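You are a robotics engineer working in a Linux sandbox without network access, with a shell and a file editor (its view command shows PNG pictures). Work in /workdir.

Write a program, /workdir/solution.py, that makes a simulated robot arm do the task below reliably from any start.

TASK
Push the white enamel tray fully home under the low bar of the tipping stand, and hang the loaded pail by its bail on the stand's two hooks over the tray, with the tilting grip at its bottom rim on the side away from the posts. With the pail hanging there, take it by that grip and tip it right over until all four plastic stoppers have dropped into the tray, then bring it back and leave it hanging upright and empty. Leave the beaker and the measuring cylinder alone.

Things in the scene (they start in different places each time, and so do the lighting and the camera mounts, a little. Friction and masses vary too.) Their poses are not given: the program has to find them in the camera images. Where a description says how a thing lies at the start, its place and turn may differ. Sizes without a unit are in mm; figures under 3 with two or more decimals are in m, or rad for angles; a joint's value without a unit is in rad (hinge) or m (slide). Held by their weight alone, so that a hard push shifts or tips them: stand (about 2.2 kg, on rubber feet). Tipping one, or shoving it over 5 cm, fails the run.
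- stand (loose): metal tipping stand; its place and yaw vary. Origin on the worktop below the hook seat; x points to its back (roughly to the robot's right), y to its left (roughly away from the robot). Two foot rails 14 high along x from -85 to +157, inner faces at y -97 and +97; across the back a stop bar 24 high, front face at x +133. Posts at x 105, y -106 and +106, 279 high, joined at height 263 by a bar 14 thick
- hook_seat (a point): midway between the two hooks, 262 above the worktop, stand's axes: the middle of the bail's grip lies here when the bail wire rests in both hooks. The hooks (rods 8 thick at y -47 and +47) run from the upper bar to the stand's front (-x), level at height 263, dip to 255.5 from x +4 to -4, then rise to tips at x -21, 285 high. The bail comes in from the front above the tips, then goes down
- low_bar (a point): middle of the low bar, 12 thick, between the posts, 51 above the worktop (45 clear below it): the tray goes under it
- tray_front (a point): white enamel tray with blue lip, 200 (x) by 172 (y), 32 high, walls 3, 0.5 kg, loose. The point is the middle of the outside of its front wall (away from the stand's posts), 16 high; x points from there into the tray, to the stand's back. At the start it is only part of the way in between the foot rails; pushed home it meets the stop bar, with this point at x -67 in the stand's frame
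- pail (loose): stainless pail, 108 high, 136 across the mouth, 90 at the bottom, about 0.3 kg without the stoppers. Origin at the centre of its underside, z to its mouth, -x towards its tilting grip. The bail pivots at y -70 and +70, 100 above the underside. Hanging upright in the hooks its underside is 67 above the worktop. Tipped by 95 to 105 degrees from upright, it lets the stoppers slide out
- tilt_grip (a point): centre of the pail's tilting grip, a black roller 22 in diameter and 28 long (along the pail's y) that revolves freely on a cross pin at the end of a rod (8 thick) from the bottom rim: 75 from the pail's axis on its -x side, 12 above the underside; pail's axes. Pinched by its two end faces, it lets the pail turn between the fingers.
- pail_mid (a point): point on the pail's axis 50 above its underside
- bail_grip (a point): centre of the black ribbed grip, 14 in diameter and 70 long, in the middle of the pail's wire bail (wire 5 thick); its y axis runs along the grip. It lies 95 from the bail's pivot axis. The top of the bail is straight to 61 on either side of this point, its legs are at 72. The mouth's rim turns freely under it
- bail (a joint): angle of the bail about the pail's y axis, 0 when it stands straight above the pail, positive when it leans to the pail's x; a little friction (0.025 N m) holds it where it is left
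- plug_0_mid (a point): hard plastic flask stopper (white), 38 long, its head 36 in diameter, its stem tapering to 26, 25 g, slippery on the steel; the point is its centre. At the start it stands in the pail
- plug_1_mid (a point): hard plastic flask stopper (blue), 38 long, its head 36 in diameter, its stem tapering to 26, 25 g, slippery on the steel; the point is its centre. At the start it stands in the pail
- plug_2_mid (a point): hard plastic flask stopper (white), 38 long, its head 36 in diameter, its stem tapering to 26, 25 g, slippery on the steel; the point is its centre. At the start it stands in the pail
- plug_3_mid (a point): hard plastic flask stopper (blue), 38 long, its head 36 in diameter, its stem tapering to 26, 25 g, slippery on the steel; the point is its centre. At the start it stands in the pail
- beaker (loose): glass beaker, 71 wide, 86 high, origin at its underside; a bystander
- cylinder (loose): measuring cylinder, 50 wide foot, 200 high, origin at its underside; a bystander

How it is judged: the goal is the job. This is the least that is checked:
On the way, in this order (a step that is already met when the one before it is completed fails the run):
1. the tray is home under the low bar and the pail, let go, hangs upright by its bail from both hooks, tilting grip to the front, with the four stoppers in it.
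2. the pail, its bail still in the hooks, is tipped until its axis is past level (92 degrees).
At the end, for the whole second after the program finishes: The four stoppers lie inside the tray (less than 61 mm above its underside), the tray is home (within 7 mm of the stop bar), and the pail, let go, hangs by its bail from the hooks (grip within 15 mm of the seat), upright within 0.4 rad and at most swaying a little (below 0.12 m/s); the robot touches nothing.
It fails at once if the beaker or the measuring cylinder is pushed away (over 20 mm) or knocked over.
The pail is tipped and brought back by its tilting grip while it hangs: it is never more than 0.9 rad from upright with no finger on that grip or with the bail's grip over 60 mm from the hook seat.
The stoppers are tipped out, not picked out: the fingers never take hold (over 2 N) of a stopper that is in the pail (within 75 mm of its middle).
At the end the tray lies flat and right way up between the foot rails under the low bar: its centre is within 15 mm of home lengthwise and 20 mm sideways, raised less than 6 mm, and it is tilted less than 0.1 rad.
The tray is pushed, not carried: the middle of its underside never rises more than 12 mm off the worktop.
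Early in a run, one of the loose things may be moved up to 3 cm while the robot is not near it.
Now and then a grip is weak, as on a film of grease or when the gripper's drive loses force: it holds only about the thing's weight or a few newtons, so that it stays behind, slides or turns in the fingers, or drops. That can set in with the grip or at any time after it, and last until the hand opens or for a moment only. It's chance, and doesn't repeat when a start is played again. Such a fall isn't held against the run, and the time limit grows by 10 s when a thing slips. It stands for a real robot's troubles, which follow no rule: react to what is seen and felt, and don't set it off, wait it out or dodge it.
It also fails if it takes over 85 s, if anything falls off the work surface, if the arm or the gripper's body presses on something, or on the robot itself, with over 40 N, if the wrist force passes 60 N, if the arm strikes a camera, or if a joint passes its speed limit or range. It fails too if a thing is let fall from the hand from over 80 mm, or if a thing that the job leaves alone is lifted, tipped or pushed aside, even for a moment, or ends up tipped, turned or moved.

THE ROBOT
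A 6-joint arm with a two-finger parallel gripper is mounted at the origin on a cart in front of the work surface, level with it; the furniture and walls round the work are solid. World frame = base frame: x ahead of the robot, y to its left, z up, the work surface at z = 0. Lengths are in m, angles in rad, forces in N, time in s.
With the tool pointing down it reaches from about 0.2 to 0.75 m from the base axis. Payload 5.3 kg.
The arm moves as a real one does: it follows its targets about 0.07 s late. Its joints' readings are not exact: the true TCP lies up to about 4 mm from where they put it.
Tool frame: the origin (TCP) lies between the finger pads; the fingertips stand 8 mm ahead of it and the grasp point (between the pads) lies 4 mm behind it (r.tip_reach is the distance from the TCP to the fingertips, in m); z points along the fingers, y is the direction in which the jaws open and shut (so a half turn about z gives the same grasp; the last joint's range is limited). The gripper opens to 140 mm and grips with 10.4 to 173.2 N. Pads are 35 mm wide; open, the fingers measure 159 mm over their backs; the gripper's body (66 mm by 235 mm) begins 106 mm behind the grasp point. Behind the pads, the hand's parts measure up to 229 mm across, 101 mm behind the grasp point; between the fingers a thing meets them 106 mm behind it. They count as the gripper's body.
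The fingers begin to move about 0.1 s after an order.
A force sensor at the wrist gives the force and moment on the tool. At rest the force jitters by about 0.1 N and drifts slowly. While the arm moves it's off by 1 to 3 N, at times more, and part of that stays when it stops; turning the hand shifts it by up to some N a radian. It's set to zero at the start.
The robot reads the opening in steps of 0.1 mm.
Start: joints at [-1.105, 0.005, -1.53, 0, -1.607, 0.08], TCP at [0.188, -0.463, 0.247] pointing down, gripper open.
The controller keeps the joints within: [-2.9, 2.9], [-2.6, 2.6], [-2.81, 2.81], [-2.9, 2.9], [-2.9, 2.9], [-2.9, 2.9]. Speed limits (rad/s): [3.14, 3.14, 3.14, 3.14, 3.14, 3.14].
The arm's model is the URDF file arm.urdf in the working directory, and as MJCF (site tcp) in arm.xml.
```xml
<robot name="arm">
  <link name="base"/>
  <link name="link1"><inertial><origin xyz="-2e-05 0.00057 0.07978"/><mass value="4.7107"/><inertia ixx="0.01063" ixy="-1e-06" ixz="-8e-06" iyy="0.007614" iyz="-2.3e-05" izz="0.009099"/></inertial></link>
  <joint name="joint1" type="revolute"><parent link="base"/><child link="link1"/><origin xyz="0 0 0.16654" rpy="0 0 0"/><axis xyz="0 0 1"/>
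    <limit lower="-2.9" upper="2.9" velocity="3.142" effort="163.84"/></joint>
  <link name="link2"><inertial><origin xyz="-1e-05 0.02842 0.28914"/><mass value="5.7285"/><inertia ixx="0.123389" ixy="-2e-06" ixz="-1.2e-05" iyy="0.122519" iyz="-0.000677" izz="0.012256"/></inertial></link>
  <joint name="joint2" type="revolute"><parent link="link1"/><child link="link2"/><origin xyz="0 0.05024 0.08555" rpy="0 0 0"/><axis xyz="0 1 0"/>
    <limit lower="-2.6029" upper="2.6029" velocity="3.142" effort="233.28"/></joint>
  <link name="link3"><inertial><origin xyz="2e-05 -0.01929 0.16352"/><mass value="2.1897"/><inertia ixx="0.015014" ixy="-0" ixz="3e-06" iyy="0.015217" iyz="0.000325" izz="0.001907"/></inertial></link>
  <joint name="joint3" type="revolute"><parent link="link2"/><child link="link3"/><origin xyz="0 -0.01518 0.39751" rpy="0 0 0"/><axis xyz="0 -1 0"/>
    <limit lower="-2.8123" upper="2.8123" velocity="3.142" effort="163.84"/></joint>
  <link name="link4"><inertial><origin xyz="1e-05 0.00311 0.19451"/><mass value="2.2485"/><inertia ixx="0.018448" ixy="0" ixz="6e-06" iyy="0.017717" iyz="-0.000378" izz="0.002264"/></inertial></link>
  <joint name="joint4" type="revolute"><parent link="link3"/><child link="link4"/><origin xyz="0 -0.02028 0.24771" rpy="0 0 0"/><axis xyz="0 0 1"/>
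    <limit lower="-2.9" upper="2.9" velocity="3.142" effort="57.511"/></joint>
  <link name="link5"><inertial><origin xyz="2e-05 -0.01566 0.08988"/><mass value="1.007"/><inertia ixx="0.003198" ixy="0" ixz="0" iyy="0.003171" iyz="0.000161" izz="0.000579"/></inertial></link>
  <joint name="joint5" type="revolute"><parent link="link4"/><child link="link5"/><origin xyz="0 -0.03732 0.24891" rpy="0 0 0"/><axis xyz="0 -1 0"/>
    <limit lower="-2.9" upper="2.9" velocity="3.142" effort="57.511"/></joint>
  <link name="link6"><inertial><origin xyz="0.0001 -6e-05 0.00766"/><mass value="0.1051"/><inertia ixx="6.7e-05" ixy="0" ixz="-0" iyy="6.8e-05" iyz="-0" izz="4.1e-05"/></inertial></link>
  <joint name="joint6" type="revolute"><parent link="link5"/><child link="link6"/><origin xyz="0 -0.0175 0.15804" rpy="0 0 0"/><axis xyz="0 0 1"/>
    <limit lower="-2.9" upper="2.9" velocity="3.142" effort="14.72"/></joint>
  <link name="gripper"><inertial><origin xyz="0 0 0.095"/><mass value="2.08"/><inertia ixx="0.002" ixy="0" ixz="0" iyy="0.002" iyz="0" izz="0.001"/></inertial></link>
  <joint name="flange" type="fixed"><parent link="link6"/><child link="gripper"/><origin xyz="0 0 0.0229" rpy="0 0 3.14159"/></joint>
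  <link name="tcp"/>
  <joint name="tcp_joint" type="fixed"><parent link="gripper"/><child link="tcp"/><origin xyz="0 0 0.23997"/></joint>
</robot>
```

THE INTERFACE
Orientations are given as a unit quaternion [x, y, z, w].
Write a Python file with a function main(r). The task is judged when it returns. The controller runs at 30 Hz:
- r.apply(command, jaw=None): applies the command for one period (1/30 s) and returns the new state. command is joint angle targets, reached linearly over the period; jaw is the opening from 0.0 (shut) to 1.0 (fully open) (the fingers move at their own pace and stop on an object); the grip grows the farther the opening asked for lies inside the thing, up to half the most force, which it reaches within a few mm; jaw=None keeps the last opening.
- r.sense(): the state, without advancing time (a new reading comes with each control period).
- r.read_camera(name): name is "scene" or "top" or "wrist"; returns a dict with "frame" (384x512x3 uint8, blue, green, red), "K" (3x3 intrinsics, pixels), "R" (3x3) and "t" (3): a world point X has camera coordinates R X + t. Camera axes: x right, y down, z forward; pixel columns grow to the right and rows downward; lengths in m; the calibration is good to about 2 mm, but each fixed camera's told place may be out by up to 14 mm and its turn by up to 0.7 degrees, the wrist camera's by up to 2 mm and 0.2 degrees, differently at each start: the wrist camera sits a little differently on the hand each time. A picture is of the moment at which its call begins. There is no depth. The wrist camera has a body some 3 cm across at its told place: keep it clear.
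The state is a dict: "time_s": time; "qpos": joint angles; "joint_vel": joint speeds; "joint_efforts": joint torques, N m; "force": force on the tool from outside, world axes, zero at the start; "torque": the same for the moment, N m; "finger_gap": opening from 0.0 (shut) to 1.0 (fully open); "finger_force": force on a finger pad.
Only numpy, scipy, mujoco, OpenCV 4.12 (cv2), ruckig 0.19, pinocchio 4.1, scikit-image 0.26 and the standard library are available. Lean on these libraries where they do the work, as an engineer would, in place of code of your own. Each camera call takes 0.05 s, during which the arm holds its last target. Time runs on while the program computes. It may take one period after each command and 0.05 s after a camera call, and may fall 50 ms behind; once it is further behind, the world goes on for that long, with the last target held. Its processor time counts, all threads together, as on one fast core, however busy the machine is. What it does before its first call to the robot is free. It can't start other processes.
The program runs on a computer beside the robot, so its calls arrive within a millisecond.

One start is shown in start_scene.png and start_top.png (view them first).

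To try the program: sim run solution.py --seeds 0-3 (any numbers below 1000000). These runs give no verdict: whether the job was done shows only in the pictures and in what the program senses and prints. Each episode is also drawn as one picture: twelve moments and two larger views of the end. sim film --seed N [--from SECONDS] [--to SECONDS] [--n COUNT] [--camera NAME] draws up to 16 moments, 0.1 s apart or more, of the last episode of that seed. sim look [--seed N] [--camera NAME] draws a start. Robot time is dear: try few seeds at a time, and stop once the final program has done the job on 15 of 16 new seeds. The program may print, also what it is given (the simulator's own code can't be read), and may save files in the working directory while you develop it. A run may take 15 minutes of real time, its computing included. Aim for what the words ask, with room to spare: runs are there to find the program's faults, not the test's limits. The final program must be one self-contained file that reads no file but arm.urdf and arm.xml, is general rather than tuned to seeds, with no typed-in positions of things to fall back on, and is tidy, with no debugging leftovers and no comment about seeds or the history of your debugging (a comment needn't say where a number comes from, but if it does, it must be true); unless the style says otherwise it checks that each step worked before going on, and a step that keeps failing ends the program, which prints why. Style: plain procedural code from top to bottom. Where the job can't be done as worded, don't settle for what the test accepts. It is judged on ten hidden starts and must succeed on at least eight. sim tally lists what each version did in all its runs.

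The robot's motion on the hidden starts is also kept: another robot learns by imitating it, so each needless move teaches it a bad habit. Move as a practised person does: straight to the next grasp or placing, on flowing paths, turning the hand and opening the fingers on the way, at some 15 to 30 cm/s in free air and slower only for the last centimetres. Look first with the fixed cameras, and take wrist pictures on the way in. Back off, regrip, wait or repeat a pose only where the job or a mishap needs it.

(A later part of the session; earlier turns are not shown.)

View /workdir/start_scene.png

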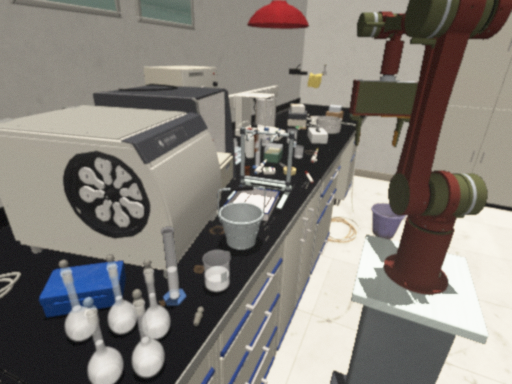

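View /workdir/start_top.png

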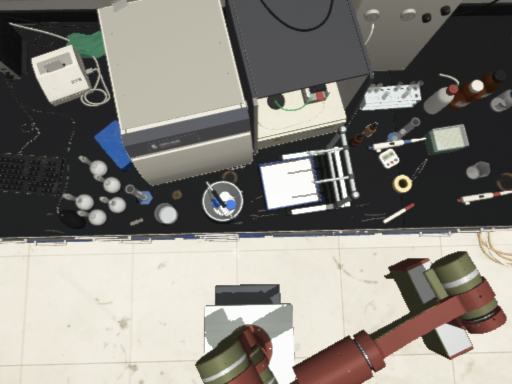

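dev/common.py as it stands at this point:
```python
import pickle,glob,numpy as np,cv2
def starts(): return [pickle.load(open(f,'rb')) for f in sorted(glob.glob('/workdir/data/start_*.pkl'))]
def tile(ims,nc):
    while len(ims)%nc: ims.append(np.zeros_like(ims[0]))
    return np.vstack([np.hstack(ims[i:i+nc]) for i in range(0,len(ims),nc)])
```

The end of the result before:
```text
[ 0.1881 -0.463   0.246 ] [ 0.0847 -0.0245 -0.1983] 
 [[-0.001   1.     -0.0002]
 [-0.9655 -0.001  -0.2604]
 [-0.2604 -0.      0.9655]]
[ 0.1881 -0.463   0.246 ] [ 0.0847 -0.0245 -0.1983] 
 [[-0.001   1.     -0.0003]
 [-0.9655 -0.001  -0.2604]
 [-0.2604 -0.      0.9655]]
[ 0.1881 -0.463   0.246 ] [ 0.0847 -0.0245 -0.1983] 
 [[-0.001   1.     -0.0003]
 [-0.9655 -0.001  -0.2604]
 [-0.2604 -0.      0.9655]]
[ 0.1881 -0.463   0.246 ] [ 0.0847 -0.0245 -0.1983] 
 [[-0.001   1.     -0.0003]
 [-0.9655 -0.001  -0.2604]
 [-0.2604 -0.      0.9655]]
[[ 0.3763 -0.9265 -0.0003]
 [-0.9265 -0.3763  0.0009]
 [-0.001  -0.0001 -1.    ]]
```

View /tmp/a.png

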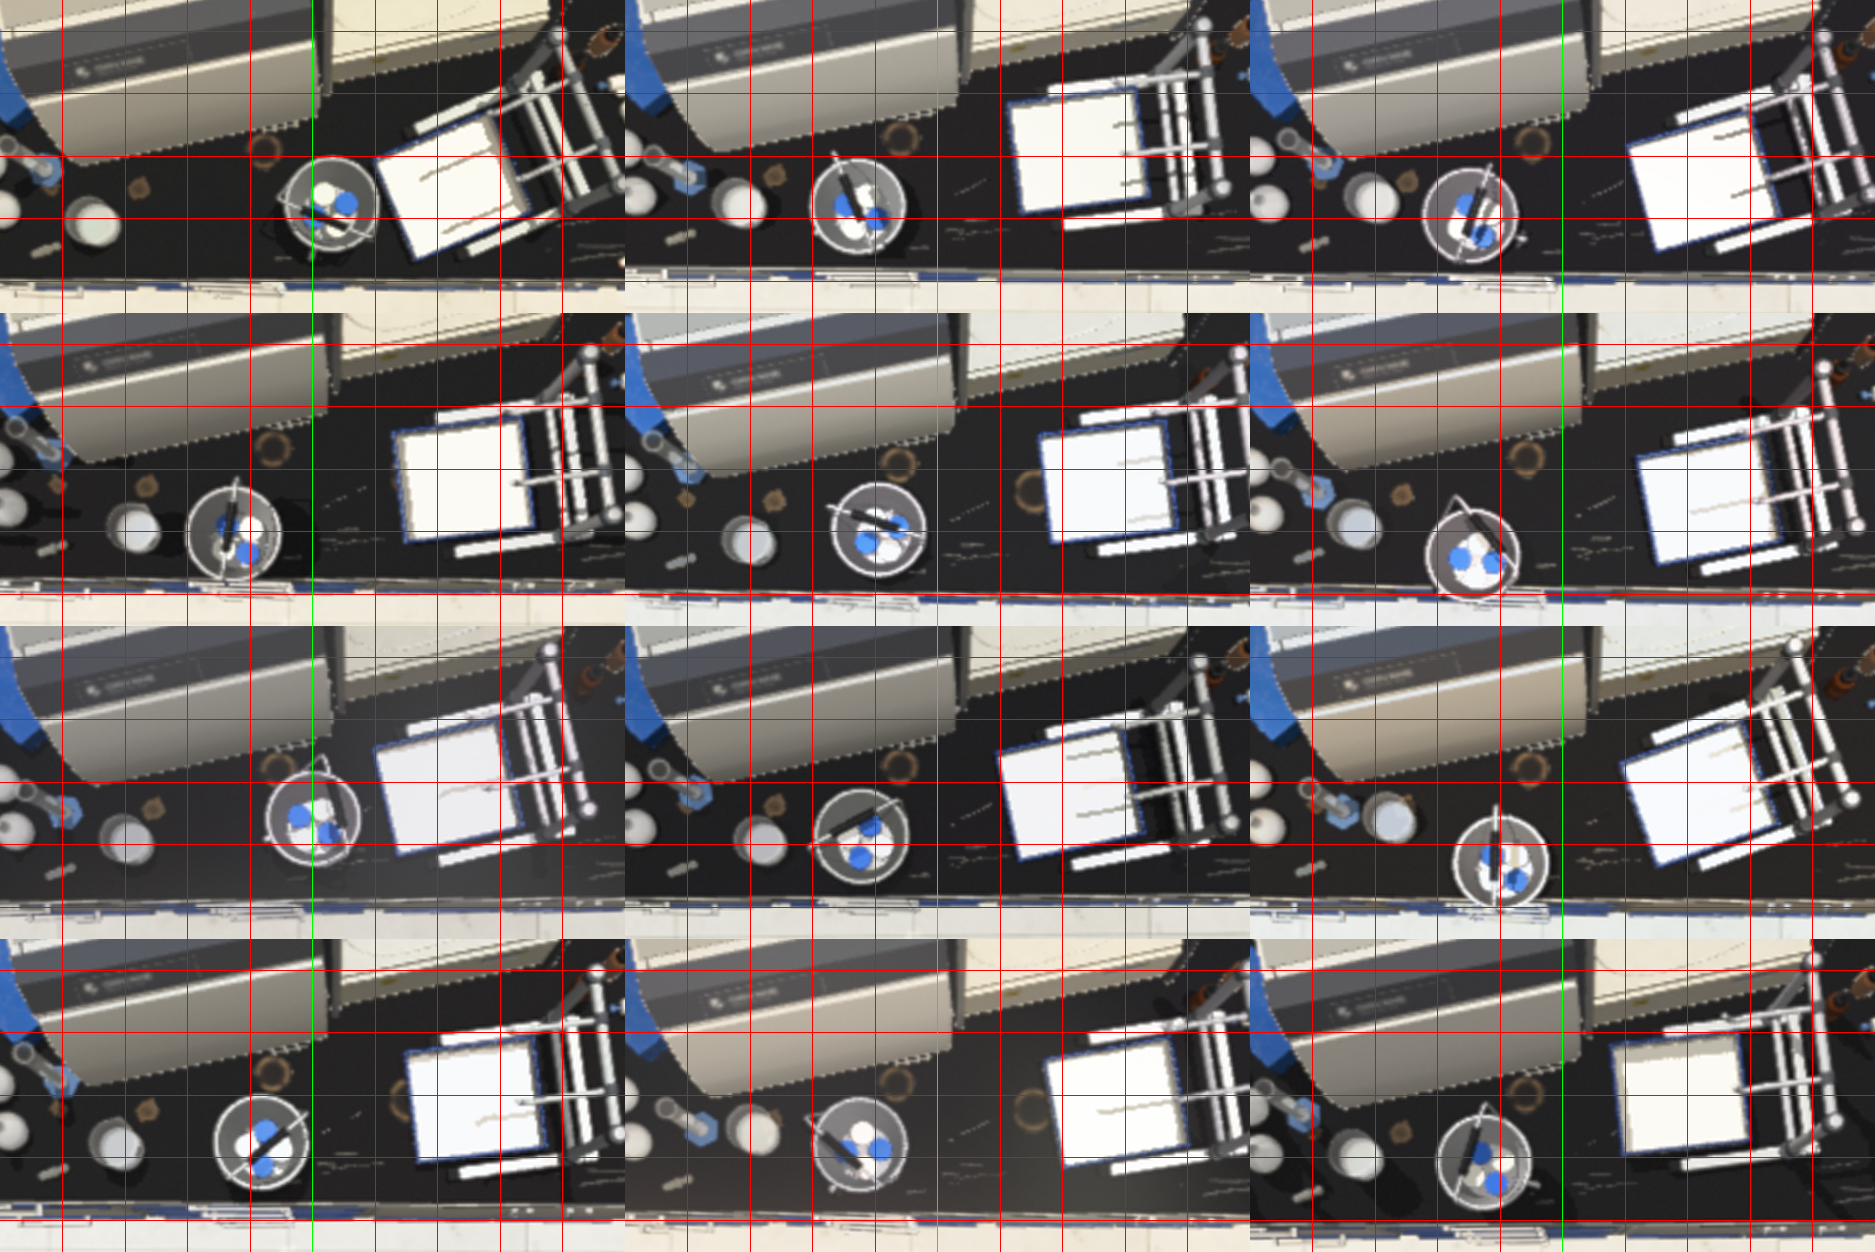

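```bash
cd /workdir; cat > dev/survey.py <<'E'
import pickle, time, numpy as np, mujoco
from scipy.spatial.transform import Rotation as Rot
M=mujoco.MjModel.from_xml_path('arm.xml');D=mujoco.MjData(M)
def rot(p): return Rot.from_euler('ZYX',p[3:]).as_matrix()@np.diag([1.,-1,-1])
def ik(p,q):
    q=q.copy();R=rot(p);J=np.zeros((6,6))
    for i in range(20):
        D.qpos[:]=q;mujoco.mj_kinematics(M,D);mujoco.mj_comPos(M,D)
        e=np.r_[p[:3]-D.site_xpos[0],Rot.from_matrix(R@D.site_xmat[0].reshape(3,3).T).as_rotvec()]
        if abs(e).max()<1e-6:break
        mujoco.mj_jacSite(M,D,J[:3],J[3:],0);q+=np.linalg.solve(J,e)
    return q
def main(r):
    s=r.sense();q=s['qpos'].copy()
    out={'top':r.read_camera('top'),'scene':r.read_camera('scene'),'w':[],'log':[]}
    p=np.array([.188,-.463,.246,-1.185,0,0])
    W=[[.33,-.33,.38,-1.185,0,0],[.40,-.15,.36,-1.185,0,0],[.48,.05,.36,-1.185,0,0],[.48,.08,.30,0,0,0],[.5,-.1,.40,0.25,0,0],[.58,-.25,.36,0.25,0,0],[.52,-.1,.36,-1.3,-.5,0],[.42,.0,.36,0,-.6,0],[.45,-.2,.38,0,-.6,0]]
    for w in W:
        w=np.array(w);n=45
        for i in range(1,n+9):
            u=min(i/n,1);u=u**3*(10-15*u+6*u*u)
            q=ik(p+(w-p)*u,q);s=r.apply(q);out['log'].append((q,s))
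            if i==22 and len(out['w'])<6:
                c=r.read_camera('wrist');c['s']=s;out['w'].append(c)
        p=w;c=r.read_camera('wrist');c['s']=s;out['w'].append(c)
    pickle.dump(out,open('/workdir/data/survey_%d.pkl'%time.time_ns(),'wb'))
E
sim run dev/survey.py --seeds 1; cd dev; python3 -c "
from common import *
o=pickle.load(open(sorted(glob.glob('../data/survey_*'))[-1],'rb'))
cv2.imwrite('/tmp/a.png',tile([c['frame'] for c in o['w']],4))"
```

View /tmp/a.png

```text
seed 1: ran (17.9 s)
  peaks (forces smoothed over 0.04 s; joint_speed as a share of its limit): {'wrist_N': 5.72, 'joint_speed': 0.93}
seed 1 drawn, picture: /workdir/pics/film_13_1.png
1 run
```

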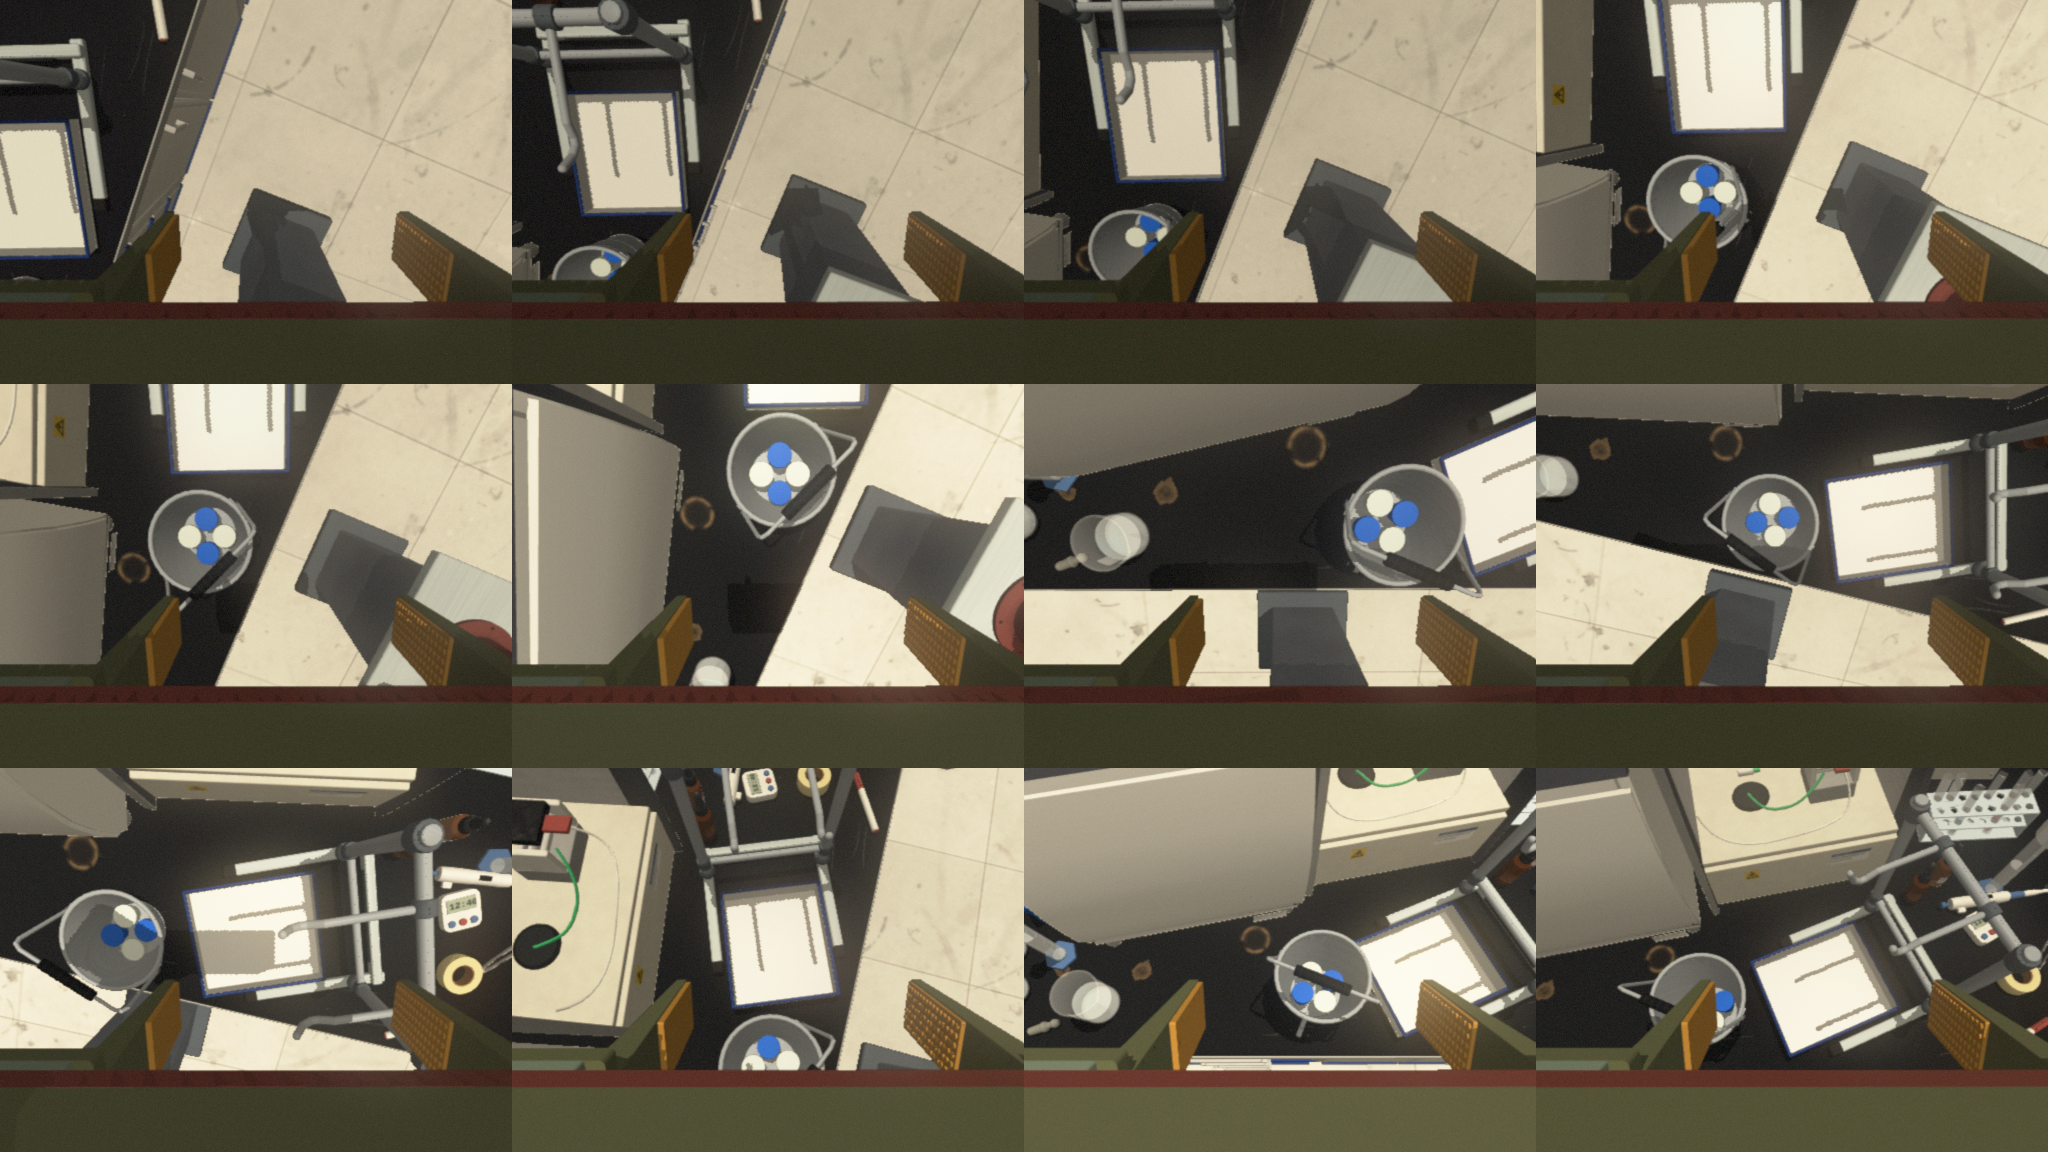

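View /workdir/pics/film_13_1.png

```bash
cd /workdir/dev; python3 -c "
from common import *
np.set_printoptions(precision=3,suppress=True,linewidth=200)
o=pickle.load(open(sorted(glob.glob('../data/survey_*'))[-1],'rb'))
W=o['w'];print(len(W))
f=lambda i,x,y:cv2.resize((255*(W[i]['frame'][y:y+220,x:x+300]/255.)**.7).astype('u1'),None,fx=3.2,fy=3.2,interpolation=cv2.INTER_CUBIC)
cv2.imwrite('/tmp/a.png',tile([f(8,200,30),f(10,170,100),f(11,212,10),f(5,130,0)],2))
for q,s in o['log'][0:60:1]: print(round(s['time_s'],3),q-s['qpos'],s['joint_vel'],s['force'])
for q,s in o['log'][52::53]: print(round(s['time_s'],3),(q-s['qpos'])*1000,s['force'],s['torque'])
"
```

View /tmp/a.png

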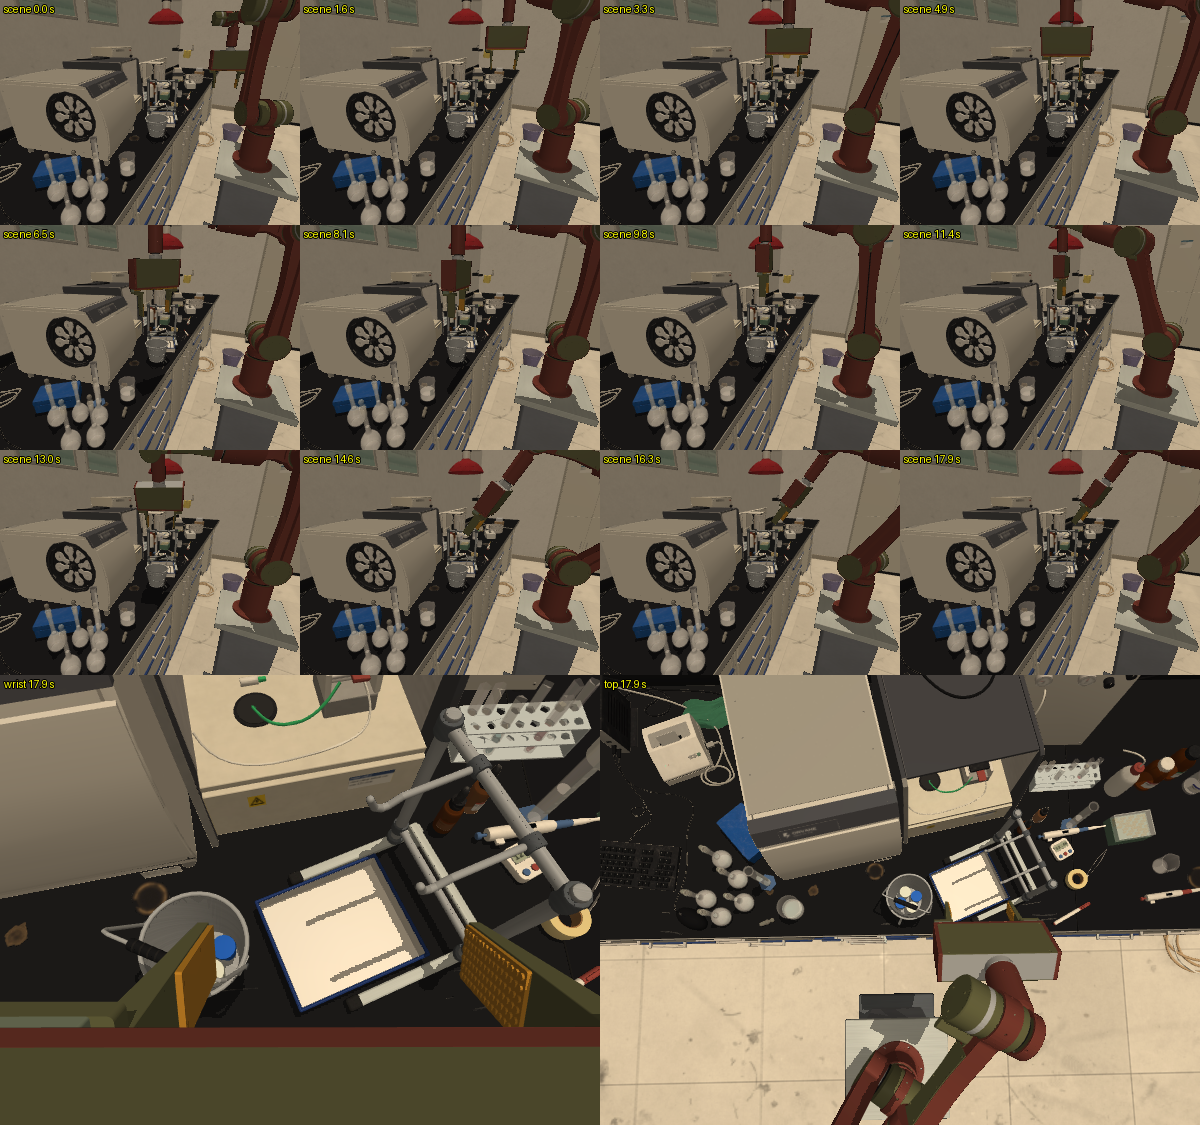

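```text
12
0.133 [-0.    -0.001 -0.001 -0.     0.001 -0.   ] [ 0.001  0.001  0.     0.001  0.001 -0.   ] [-0.017  0.03  -0.138]
0.167 [ 0.    -0.001 -0.001 -0.     0.001  0.   ] [-0.002 -0.001 -0.     0.001 -0.001 -0.001] [-0.038  0.126 -0.072]
0.2 [ 0.001 -0.002 -0.001 -0.     0.     0.001] [ 0.    -0.001 -0.001  0.     0.002 -0.001] [-0.08  -0.051 -0.227]
0.233 [ 0.002 -0.002 -0.001 -0.    -0.001  0.002] [ 0.001 -0.002  0.002  0.001 -0.002 -0.   ] [ 0.016 -0.1   -0.032]
0.267 [ 0.004 -0.003  0.    -0.    -0.002  0.004] [ 0.011 -0.002 -0.    -0.003 -0.002  0.   ] [-1.307 -0.456 -0.064]
0.3 [ 0.006 -0.004  0.001 -0.    -0.004  0.006] [ 0.039 -0.     0.     0.001  0.     0.07 ] [-0.993 -0.264  0.022]
0.333 [ 0.008 -0.006  0.002 -0.    -0.007  0.007] [ 0.07  -0.011 -0.001  0.003 -0.005  0.091] [-0.738 -1.186 -1.045]
0.367 [ 0.01  -0.007  0.004 -0.    -0.01   0.009] [ 0.103 -0.036 -0.003  0.    -0.046  0.11 ] [-0.362 -2.269 -0.485]
0.4 [ 0.012 -0.008  0.005 -0.    -0.011  0.01 ] [ 0.137 -0.052 -0.002 -0.    -0.107  0.141] [-0.458 -1.414 -0.081]
0.433 [ 0.014 -0.009  0.008 -0.    -0.012  0.012] [ 0.172 -0.068  0.018 -0.    -0.146  0.172] [-1.208 -0.117 -1.914]
0.467 [ 0.016 -0.009  0.009 -0.    -0.013  0.014] [ 0.205 -0.085  0.052 -0.001 -0.163  0.207] [-1.044 -0.064 -1.347]
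0.5 [ 0.018 -0.009  0.01  -0.    -0.014  0.016] [ 0.241 -0.098  0.082  0.    -0.18   0.239] [-1.18   0.201 -0.95 ]
0.533 [ 0.02  -0.009  0.011 -0.    -0.015  0.018] [ 0.274 -0.107  0.105  0.    -0.202  0.271] [-1.947  0.292 -0.611]
0.567 [ 0.021 -0.009  0.011 -0.    -0.016  0.02 ] [ 0.309 -0.118  0.129  0.001 -0.221  0.305] [-0.14   0.164  0.014]
0.6 [ 0.023 -0.009  0.012 -0.    -0.017  0.021] [ 0.341 -0.119  0.143  0.    -0.238  0.332] [-0.645 -0.203 -0.685]
0.633 [ 0.025 -0.008  0.013 -0.    -0.018  0.023] [ 0.37  -0.115  0.154 -0.    -0.254  0.36 ] [-1.156 -0.241 -1.398]
0.667 [ 0.026 -0.008  0.014 -0.    -0.019  0.025] [ 0.396 -0.116  0.169 -0.001 -0.27   0.392] [-1.141 -0.369 -1.485]
0.7 [ 0.027 -0.007  0.015 -0.    -0.02   0.027] [ 0.421 -0.109  0.187 -0.    -0.288  0.418] [-0.314 -0.56  -1.656]
0.733 [ 0.029 -0.007  0.016 -0.    -0.021  0.028] [ 0.445 -0.1    0.209  0.001 -0.303  0.44 ] [-0.936  0.16  -2.198]
0.767 [ 0.03  -0.006  0.018 -0.    -0.021  0.029] [ 0.464 -0.092  0.229 -0.001 -0.316  0.461] [-0.126  0.423 -0.885]
0.8 [ 0.031 -0.005  0.019 -0.    -0.022  0.03 ] [ 0.484 -0.08   0.25   0.    -0.325  0.478] [-0.598 -0.778 -0.357]
0.833 [ 0.031 -0.004  0.02  -0.    -0.022  0.031] [ 0.494 -0.069  0.269  0.001 -0.335  0.492] [-0.976 -0.282 -0.193]
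0.917 [ 0.019 -0.001  0.013 -0.    -0.014  0.02 ] [ 0.212 -0.018  0.125 -0.007 -0.138  0.175] [-3.379 -1.896  0.559]
0.95 [ 0.026 -0.001  0.018 -0.    -0.019  0.028] [ 0.349  0.     0.194  0.001 -0.239  0.393] [-2.828 -2.619 -2.94 ]
0.983 [ 0.03  -0.001  0.022 -0.    -0.021  0.03 ] [ 0.443 -0.006  0.271  0.003 -0.309  0.476] [-1.095 -1.515 -2.312]
1.017 [ 0.031 -0.001  0.023 -0.    -0.022  0.03 ] [ 0.483 -0.004  0.319 -0.    -0.327  0.487] [-0.411 -0.948 -0.606]
1.05 [ 0.031  0.     0.024 -0.    -0.021  0.03 ] [ 0.496 -0.     0.339  0.001 -0.328  0.492] [-0.814 -0.288  0.434]
1.083 [ 0.03   0.001  0.024 -0.    -0.021  0.03 ] [ 0.493 -0.     0.35   0.    -0.323  0.486] [-0.491  0.367  0.257]
1.117 [ 0.029  0.003  0.024 -0.    -0.02   0.029] [ 0.479  0.002  0.35  -0.    -0.312  0.472] [-0.073  0.051 -0.438]
1.15 [ 0.028  0.005  0.023 -0.    -0.019  0.027] [ 0.462  0.001  0.35  -0.    -0.304  0.454] [-0.347 -0.088 -1.298]
1.183 [ 0.026  0.007  0.023 -0.    -0.018  0.026] [ 0.437 -0.001  0.341 -0.001 -0.29   0.43 ] [-0.28  0.44 -0.35]
1.217 [ 0.024  0.009  0.022 -0.    -0.017  0.024] [ 0.412  0.001  0.33   0.    -0.273  0.406] [0.701 0.831 0.126]
1.25 [ 0.022  0.011  0.02  -0.    -0.016  0.022] [ 0.379  0.025  0.319 -0.002 -0.252  0.378] [0.643 1.04  1.289]
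1.283 [ 0.02   0.012  0.019 -0.    -0.015  0.02 ] [ 0.349  0.036  0.299 -0.001 -0.23   0.347] [0.968 1.431 1.403]
1.317 [ 0.018  0.012  0.017 -0.    -0.013  0.018] [ 0.315  0.048  0.275 -0.001 -0.207  0.312] [0.759 0.787 1.74 ]
1.35 [ 0.015  0.013  0.016 -0.    -0.012  0.016] [ 0.281  0.055  0.251  0.001 -0.189  0.279] [0.577 0.965 1.157]
1.383 [ 0.013  0.012  0.014 -0.    -0.01   0.014] [ 0.244  0.065  0.226 -0.    -0.167  0.248] [1.415 1.517 1.463]
1.417 [ 0.011  0.012  0.012 -0.    -0.009  0.012] [ 0.208  0.069  0.198  0.002 -0.144  0.21 ] [1.215 1.045 0.73 ]
1.45 [ 0.009  0.01   0.01  -0.    -0.007  0.009] [ 0.175  0.07   0.168  0.    -0.121  0.173] [1.489 1.417 0.392]
1.483 [ 0.007  0.009  0.008 -0.    -0.006  0.007] [ 0.138  0.064  0.136 -0.    -0.095  0.141] [1.119 1.004 1.107]
1.517 [ 0.005  0.008  0.006 -0.    -0.004  0.005] [ 0.106  0.057  0.106 -0.001 -0.076  0.109] [0.747 0.525 0.79 ]
1.55 [ 0.003  0.006  0.004 -0.    -0.003  0.004] [ 0.077  0.049  0.08  -0.    -0.055  0.08 ] [0.89 1.01 0.48]
1.583 [ 0.002  0.005  0.003 -0.    -0.002  0.002] [ 0.051  0.041  0.052  0.001 -0.038  0.052] [0.543 0.943 0.007]
1.617 [ 0.001  0.004  0.002 -0.    -0.001  0.001] [ 0.029  0.032  0.032 -0.    -0.022  0.032] [ 0.462  1.061 -0.013]
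1.65 [ 0.     0.003  0.001 -0.    -0.001  0.001] [ 0.013  0.028  0.016 -0.002 -0.014  0.016] [0.269 0.71  0.087]
1.683 [-0.     0.002  0.001 -0.    -0.     0.   ] [ 0.001  0.021  0.006  0.001 -0.006  0.005] [ 0.155  0.18  -0.071]
1.717 [-0.     0.002  0.001 -0.    -0.    -0.   ] [-0.001  0.016  0.002 -0.003 -0.006  0.005] [-0.062 -0.081 -0.098]
1.75 [-0.     0.001  0.001 -0.    -0.    -0.   ] [ 0.002  0.012  0.    -0.001 -0.002  0.   ] [-0.024  0.1   -0.165]
1.783 [-0.     0.001  0.001 -0.    -0.    -0.   ] [-0.001  0.011  0.001  0.    -0.001  0.001] [-0.089  0.115 -0.265]
1.817 [-0.     0.001  0.    -0.    -0.    -0.   ] [-0.001  0.009 -0.001 -0.    -0.001  0.   ] [-0.136  0.119 -0.261]
1.85 [-0.  0.  0. -0. -0. -0.] [ 0.001  0.007  0.002  0.001 -0.002 -0.   ] [-0.11   0.142  0.044]
1.883 [-0.  0.  0. -0. -0. -0.] [ 0.001  0.003  0.003 -0.001 -0.     0.   ] [-0.302  0.134 -0.036]
1.917 [-0.  0.  0. -0. -0. -0.] [-0.002  0.004  0.003 -0.001 -0.003  0.   ] [-0.235  0.044 -0.177]
2.0 [ 0. -0.  0. -0. -0.  0.] [-0.     0.     0.002  0.001 -0.    -0.   ] [-0.076  0.008 -0.029]
2.033 [ 0. -0.  0. -0.  0.  0.] [-0.002  0.001  0.001 -0.     0.001  0.001] [0.045 0.053 0.065]
2.067 [ 0.001 -0.001 -0.    -0.     0.     0.001] [-0.001  0.    -0.001  0.    -0.001  0.001] [-0.273  0.119  0.   ]
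2.1 [ 0.002 -0.001 -0.001 -0.     0.     0.002] [0.017 0.    0.002 0.    0.    0.032] [-0.335 -0.124  0.122]
2.133 [ 0.003 -0.003 -0.003 -0.     0.     0.003] [ 0.033  0.001  0.     0.001 -0.001  0.041] [-0.914 -0.132 -0.068]
2.167 [ 0.005 -0.004 -0.005 -0.     0.001  0.004] [ 0.055 -0.    -0.     0.001 -0.003  0.055] [-0.56  -0.268 -0.456]
2.2 [ 0.007 -0.006 -0.007 -0.     0.001  0.006] [ 0.081  0.    -0.001 -0.     0.001  0.085] [-0.386 -0.439 -0.681]
1.917 [-0.042  0.113  0.344 -0.174 -0.05  -0.046] [-0.235  0.044 -0.177] [0.005 0.004 0.005]
3.783 [-0.203 -0.114 -0.17  -0.175  0.554 -0.095] [ 0.223  0.379 -0.387] [0.009 0.005 0.007]
5.65 [-0.097  0.278  0.363 -0.18  -0.075 -0.095] [-0.186  0.004 -0.089] [ 0.006  0.005 -0.007]
7.467 [ 0.12  -1.558 -1.464 -0.158  0.028 -0.338] [0.571 1.728 0.217] [0.016 0.009 0.036]
9.283 [-0.516  0.731  0.712 -0.143 -0.708  0.086] [ 0.669  2.576 -0.092] [ 0.016 -0.006  0.04 ]
11.1 [ 0.286 -0.167 -0.261 -0.15  -1.082  0.12 ] [ 0.645  2.503 -0.057] [0.023 0.009 0.053]
12.917 [ 2.009  0.934  0.592 -0.41  -0.424  0.507] [-0.241  0.812  0.8  ] [ 1.086  0.308 -0.002]
14.733 [-2.275 -1.483 -1.223  2.7    1.725 -0.382] [-0.319  2.13   0.681] [0.011 1.323 0.026]
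16.55 [ 0.244  0.802  0.739  0.064 -0.972  0.094] [-0.557  2.211  0.52 ] [-0.001  1.328  0.02 ]
```

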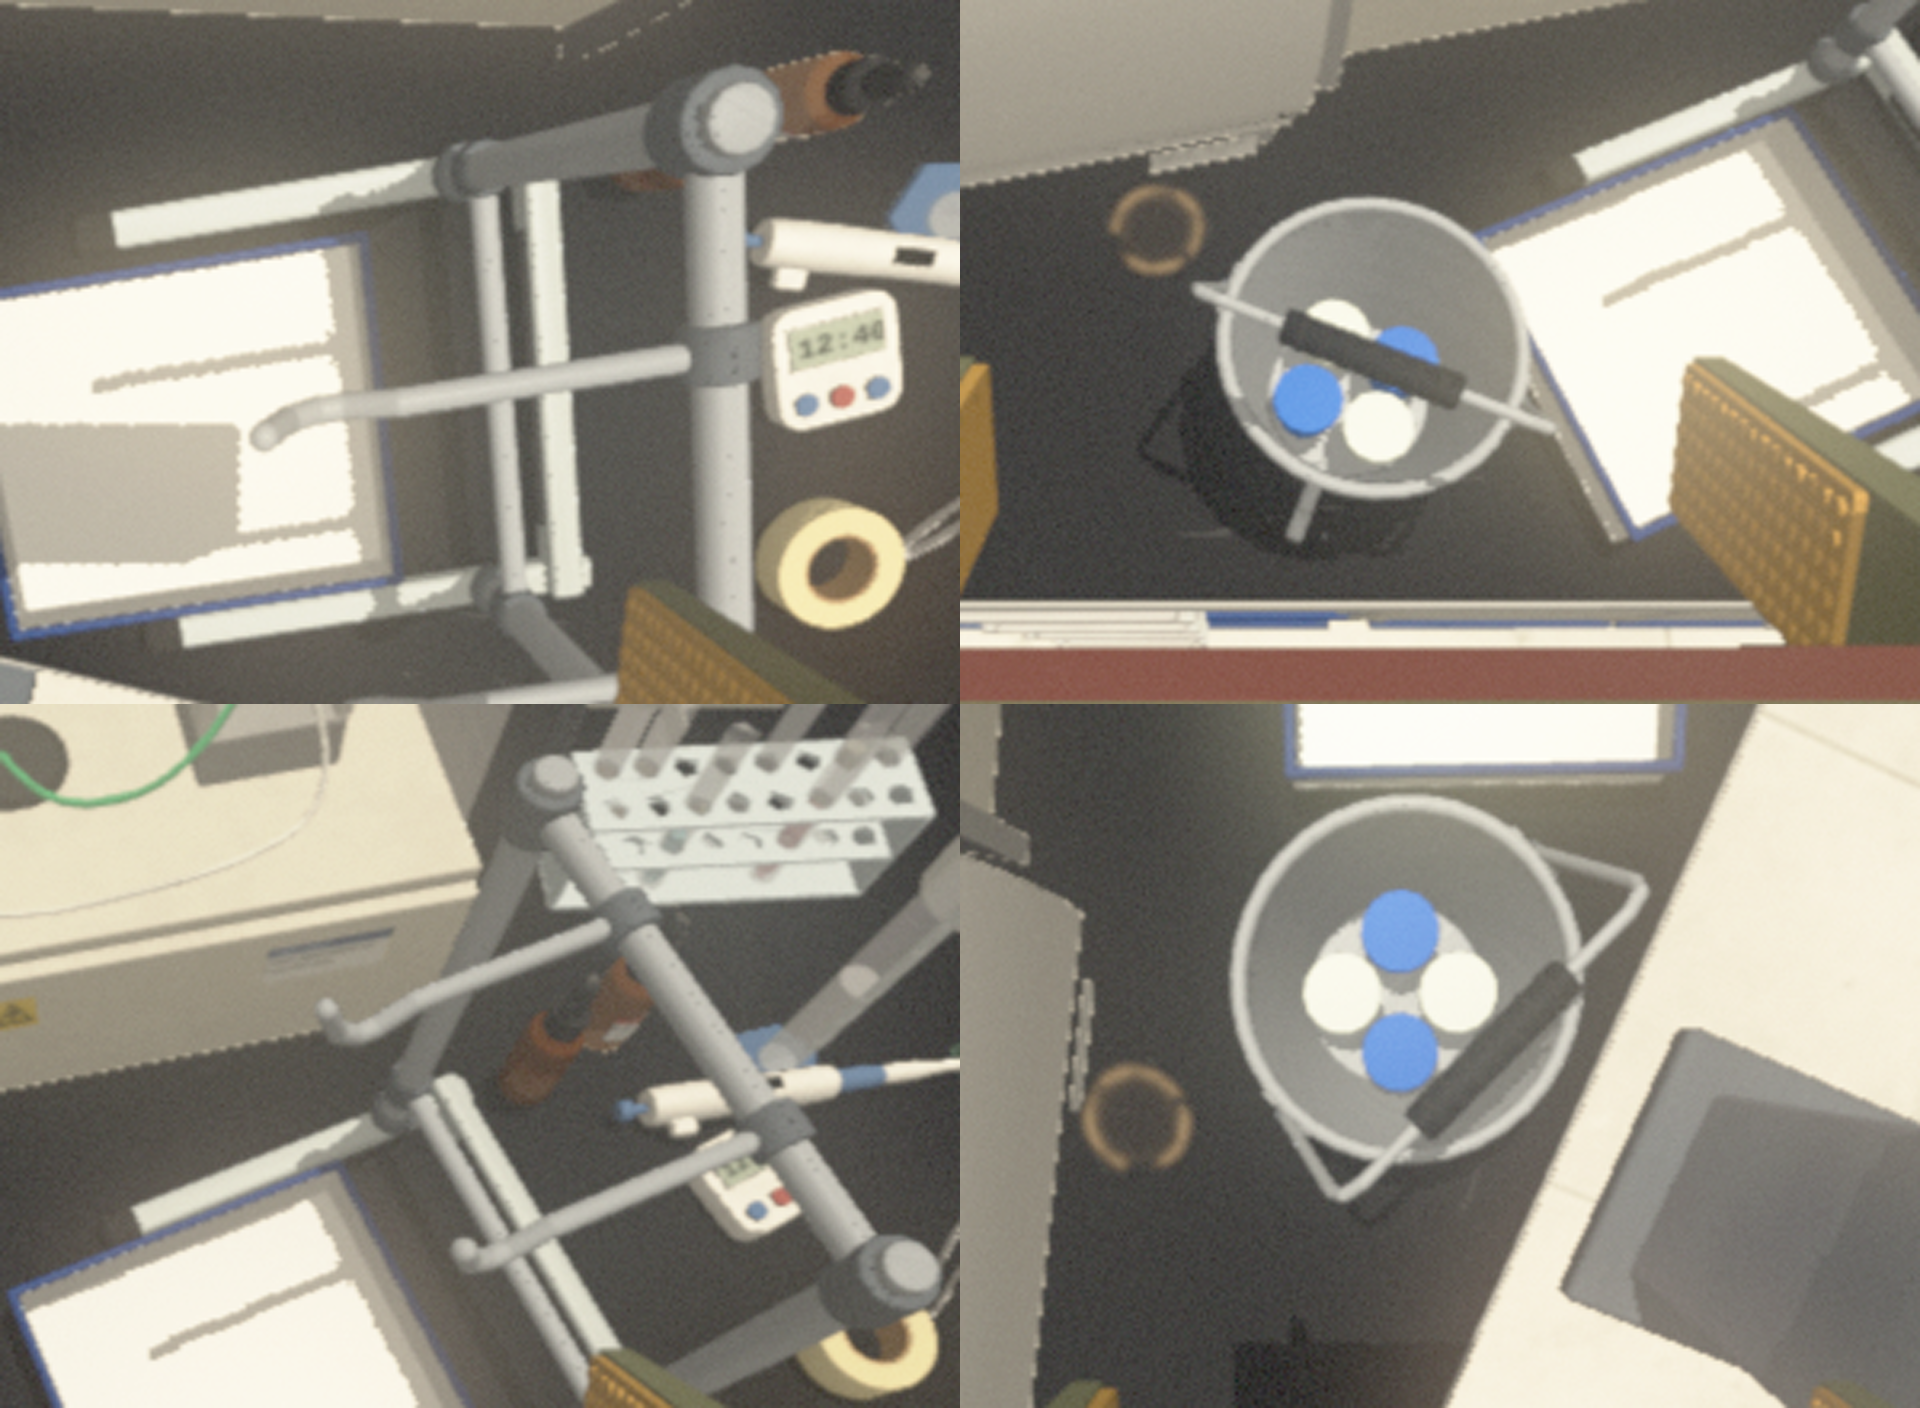

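```bash
cd /workdir/dev; python3 -c "
from common import *
o=pickle.load(open(sorted(glob.glob('../data/survey_*'))[-1],'rb'))
W=o['w']
def f(c):
    im=cv2.resize(c['frame'][:310],None,fx=2,fy=2,interpolation=cv2.INTER_CUBIC)
    for x in range(0,512,50): cv2.line(im,(2*x,0),(2*x,8),(0,0,255));cv2.putText(im,str(x),(2*x,20),0,.4,(0,0,255))
    return im
cv2.imwrite('/tmp/a.png',tile([f(c) for c in (W[5],W[9],W[10],W[11],o['top'],o['scene'])],2))
"
```

View /tmp/a.png

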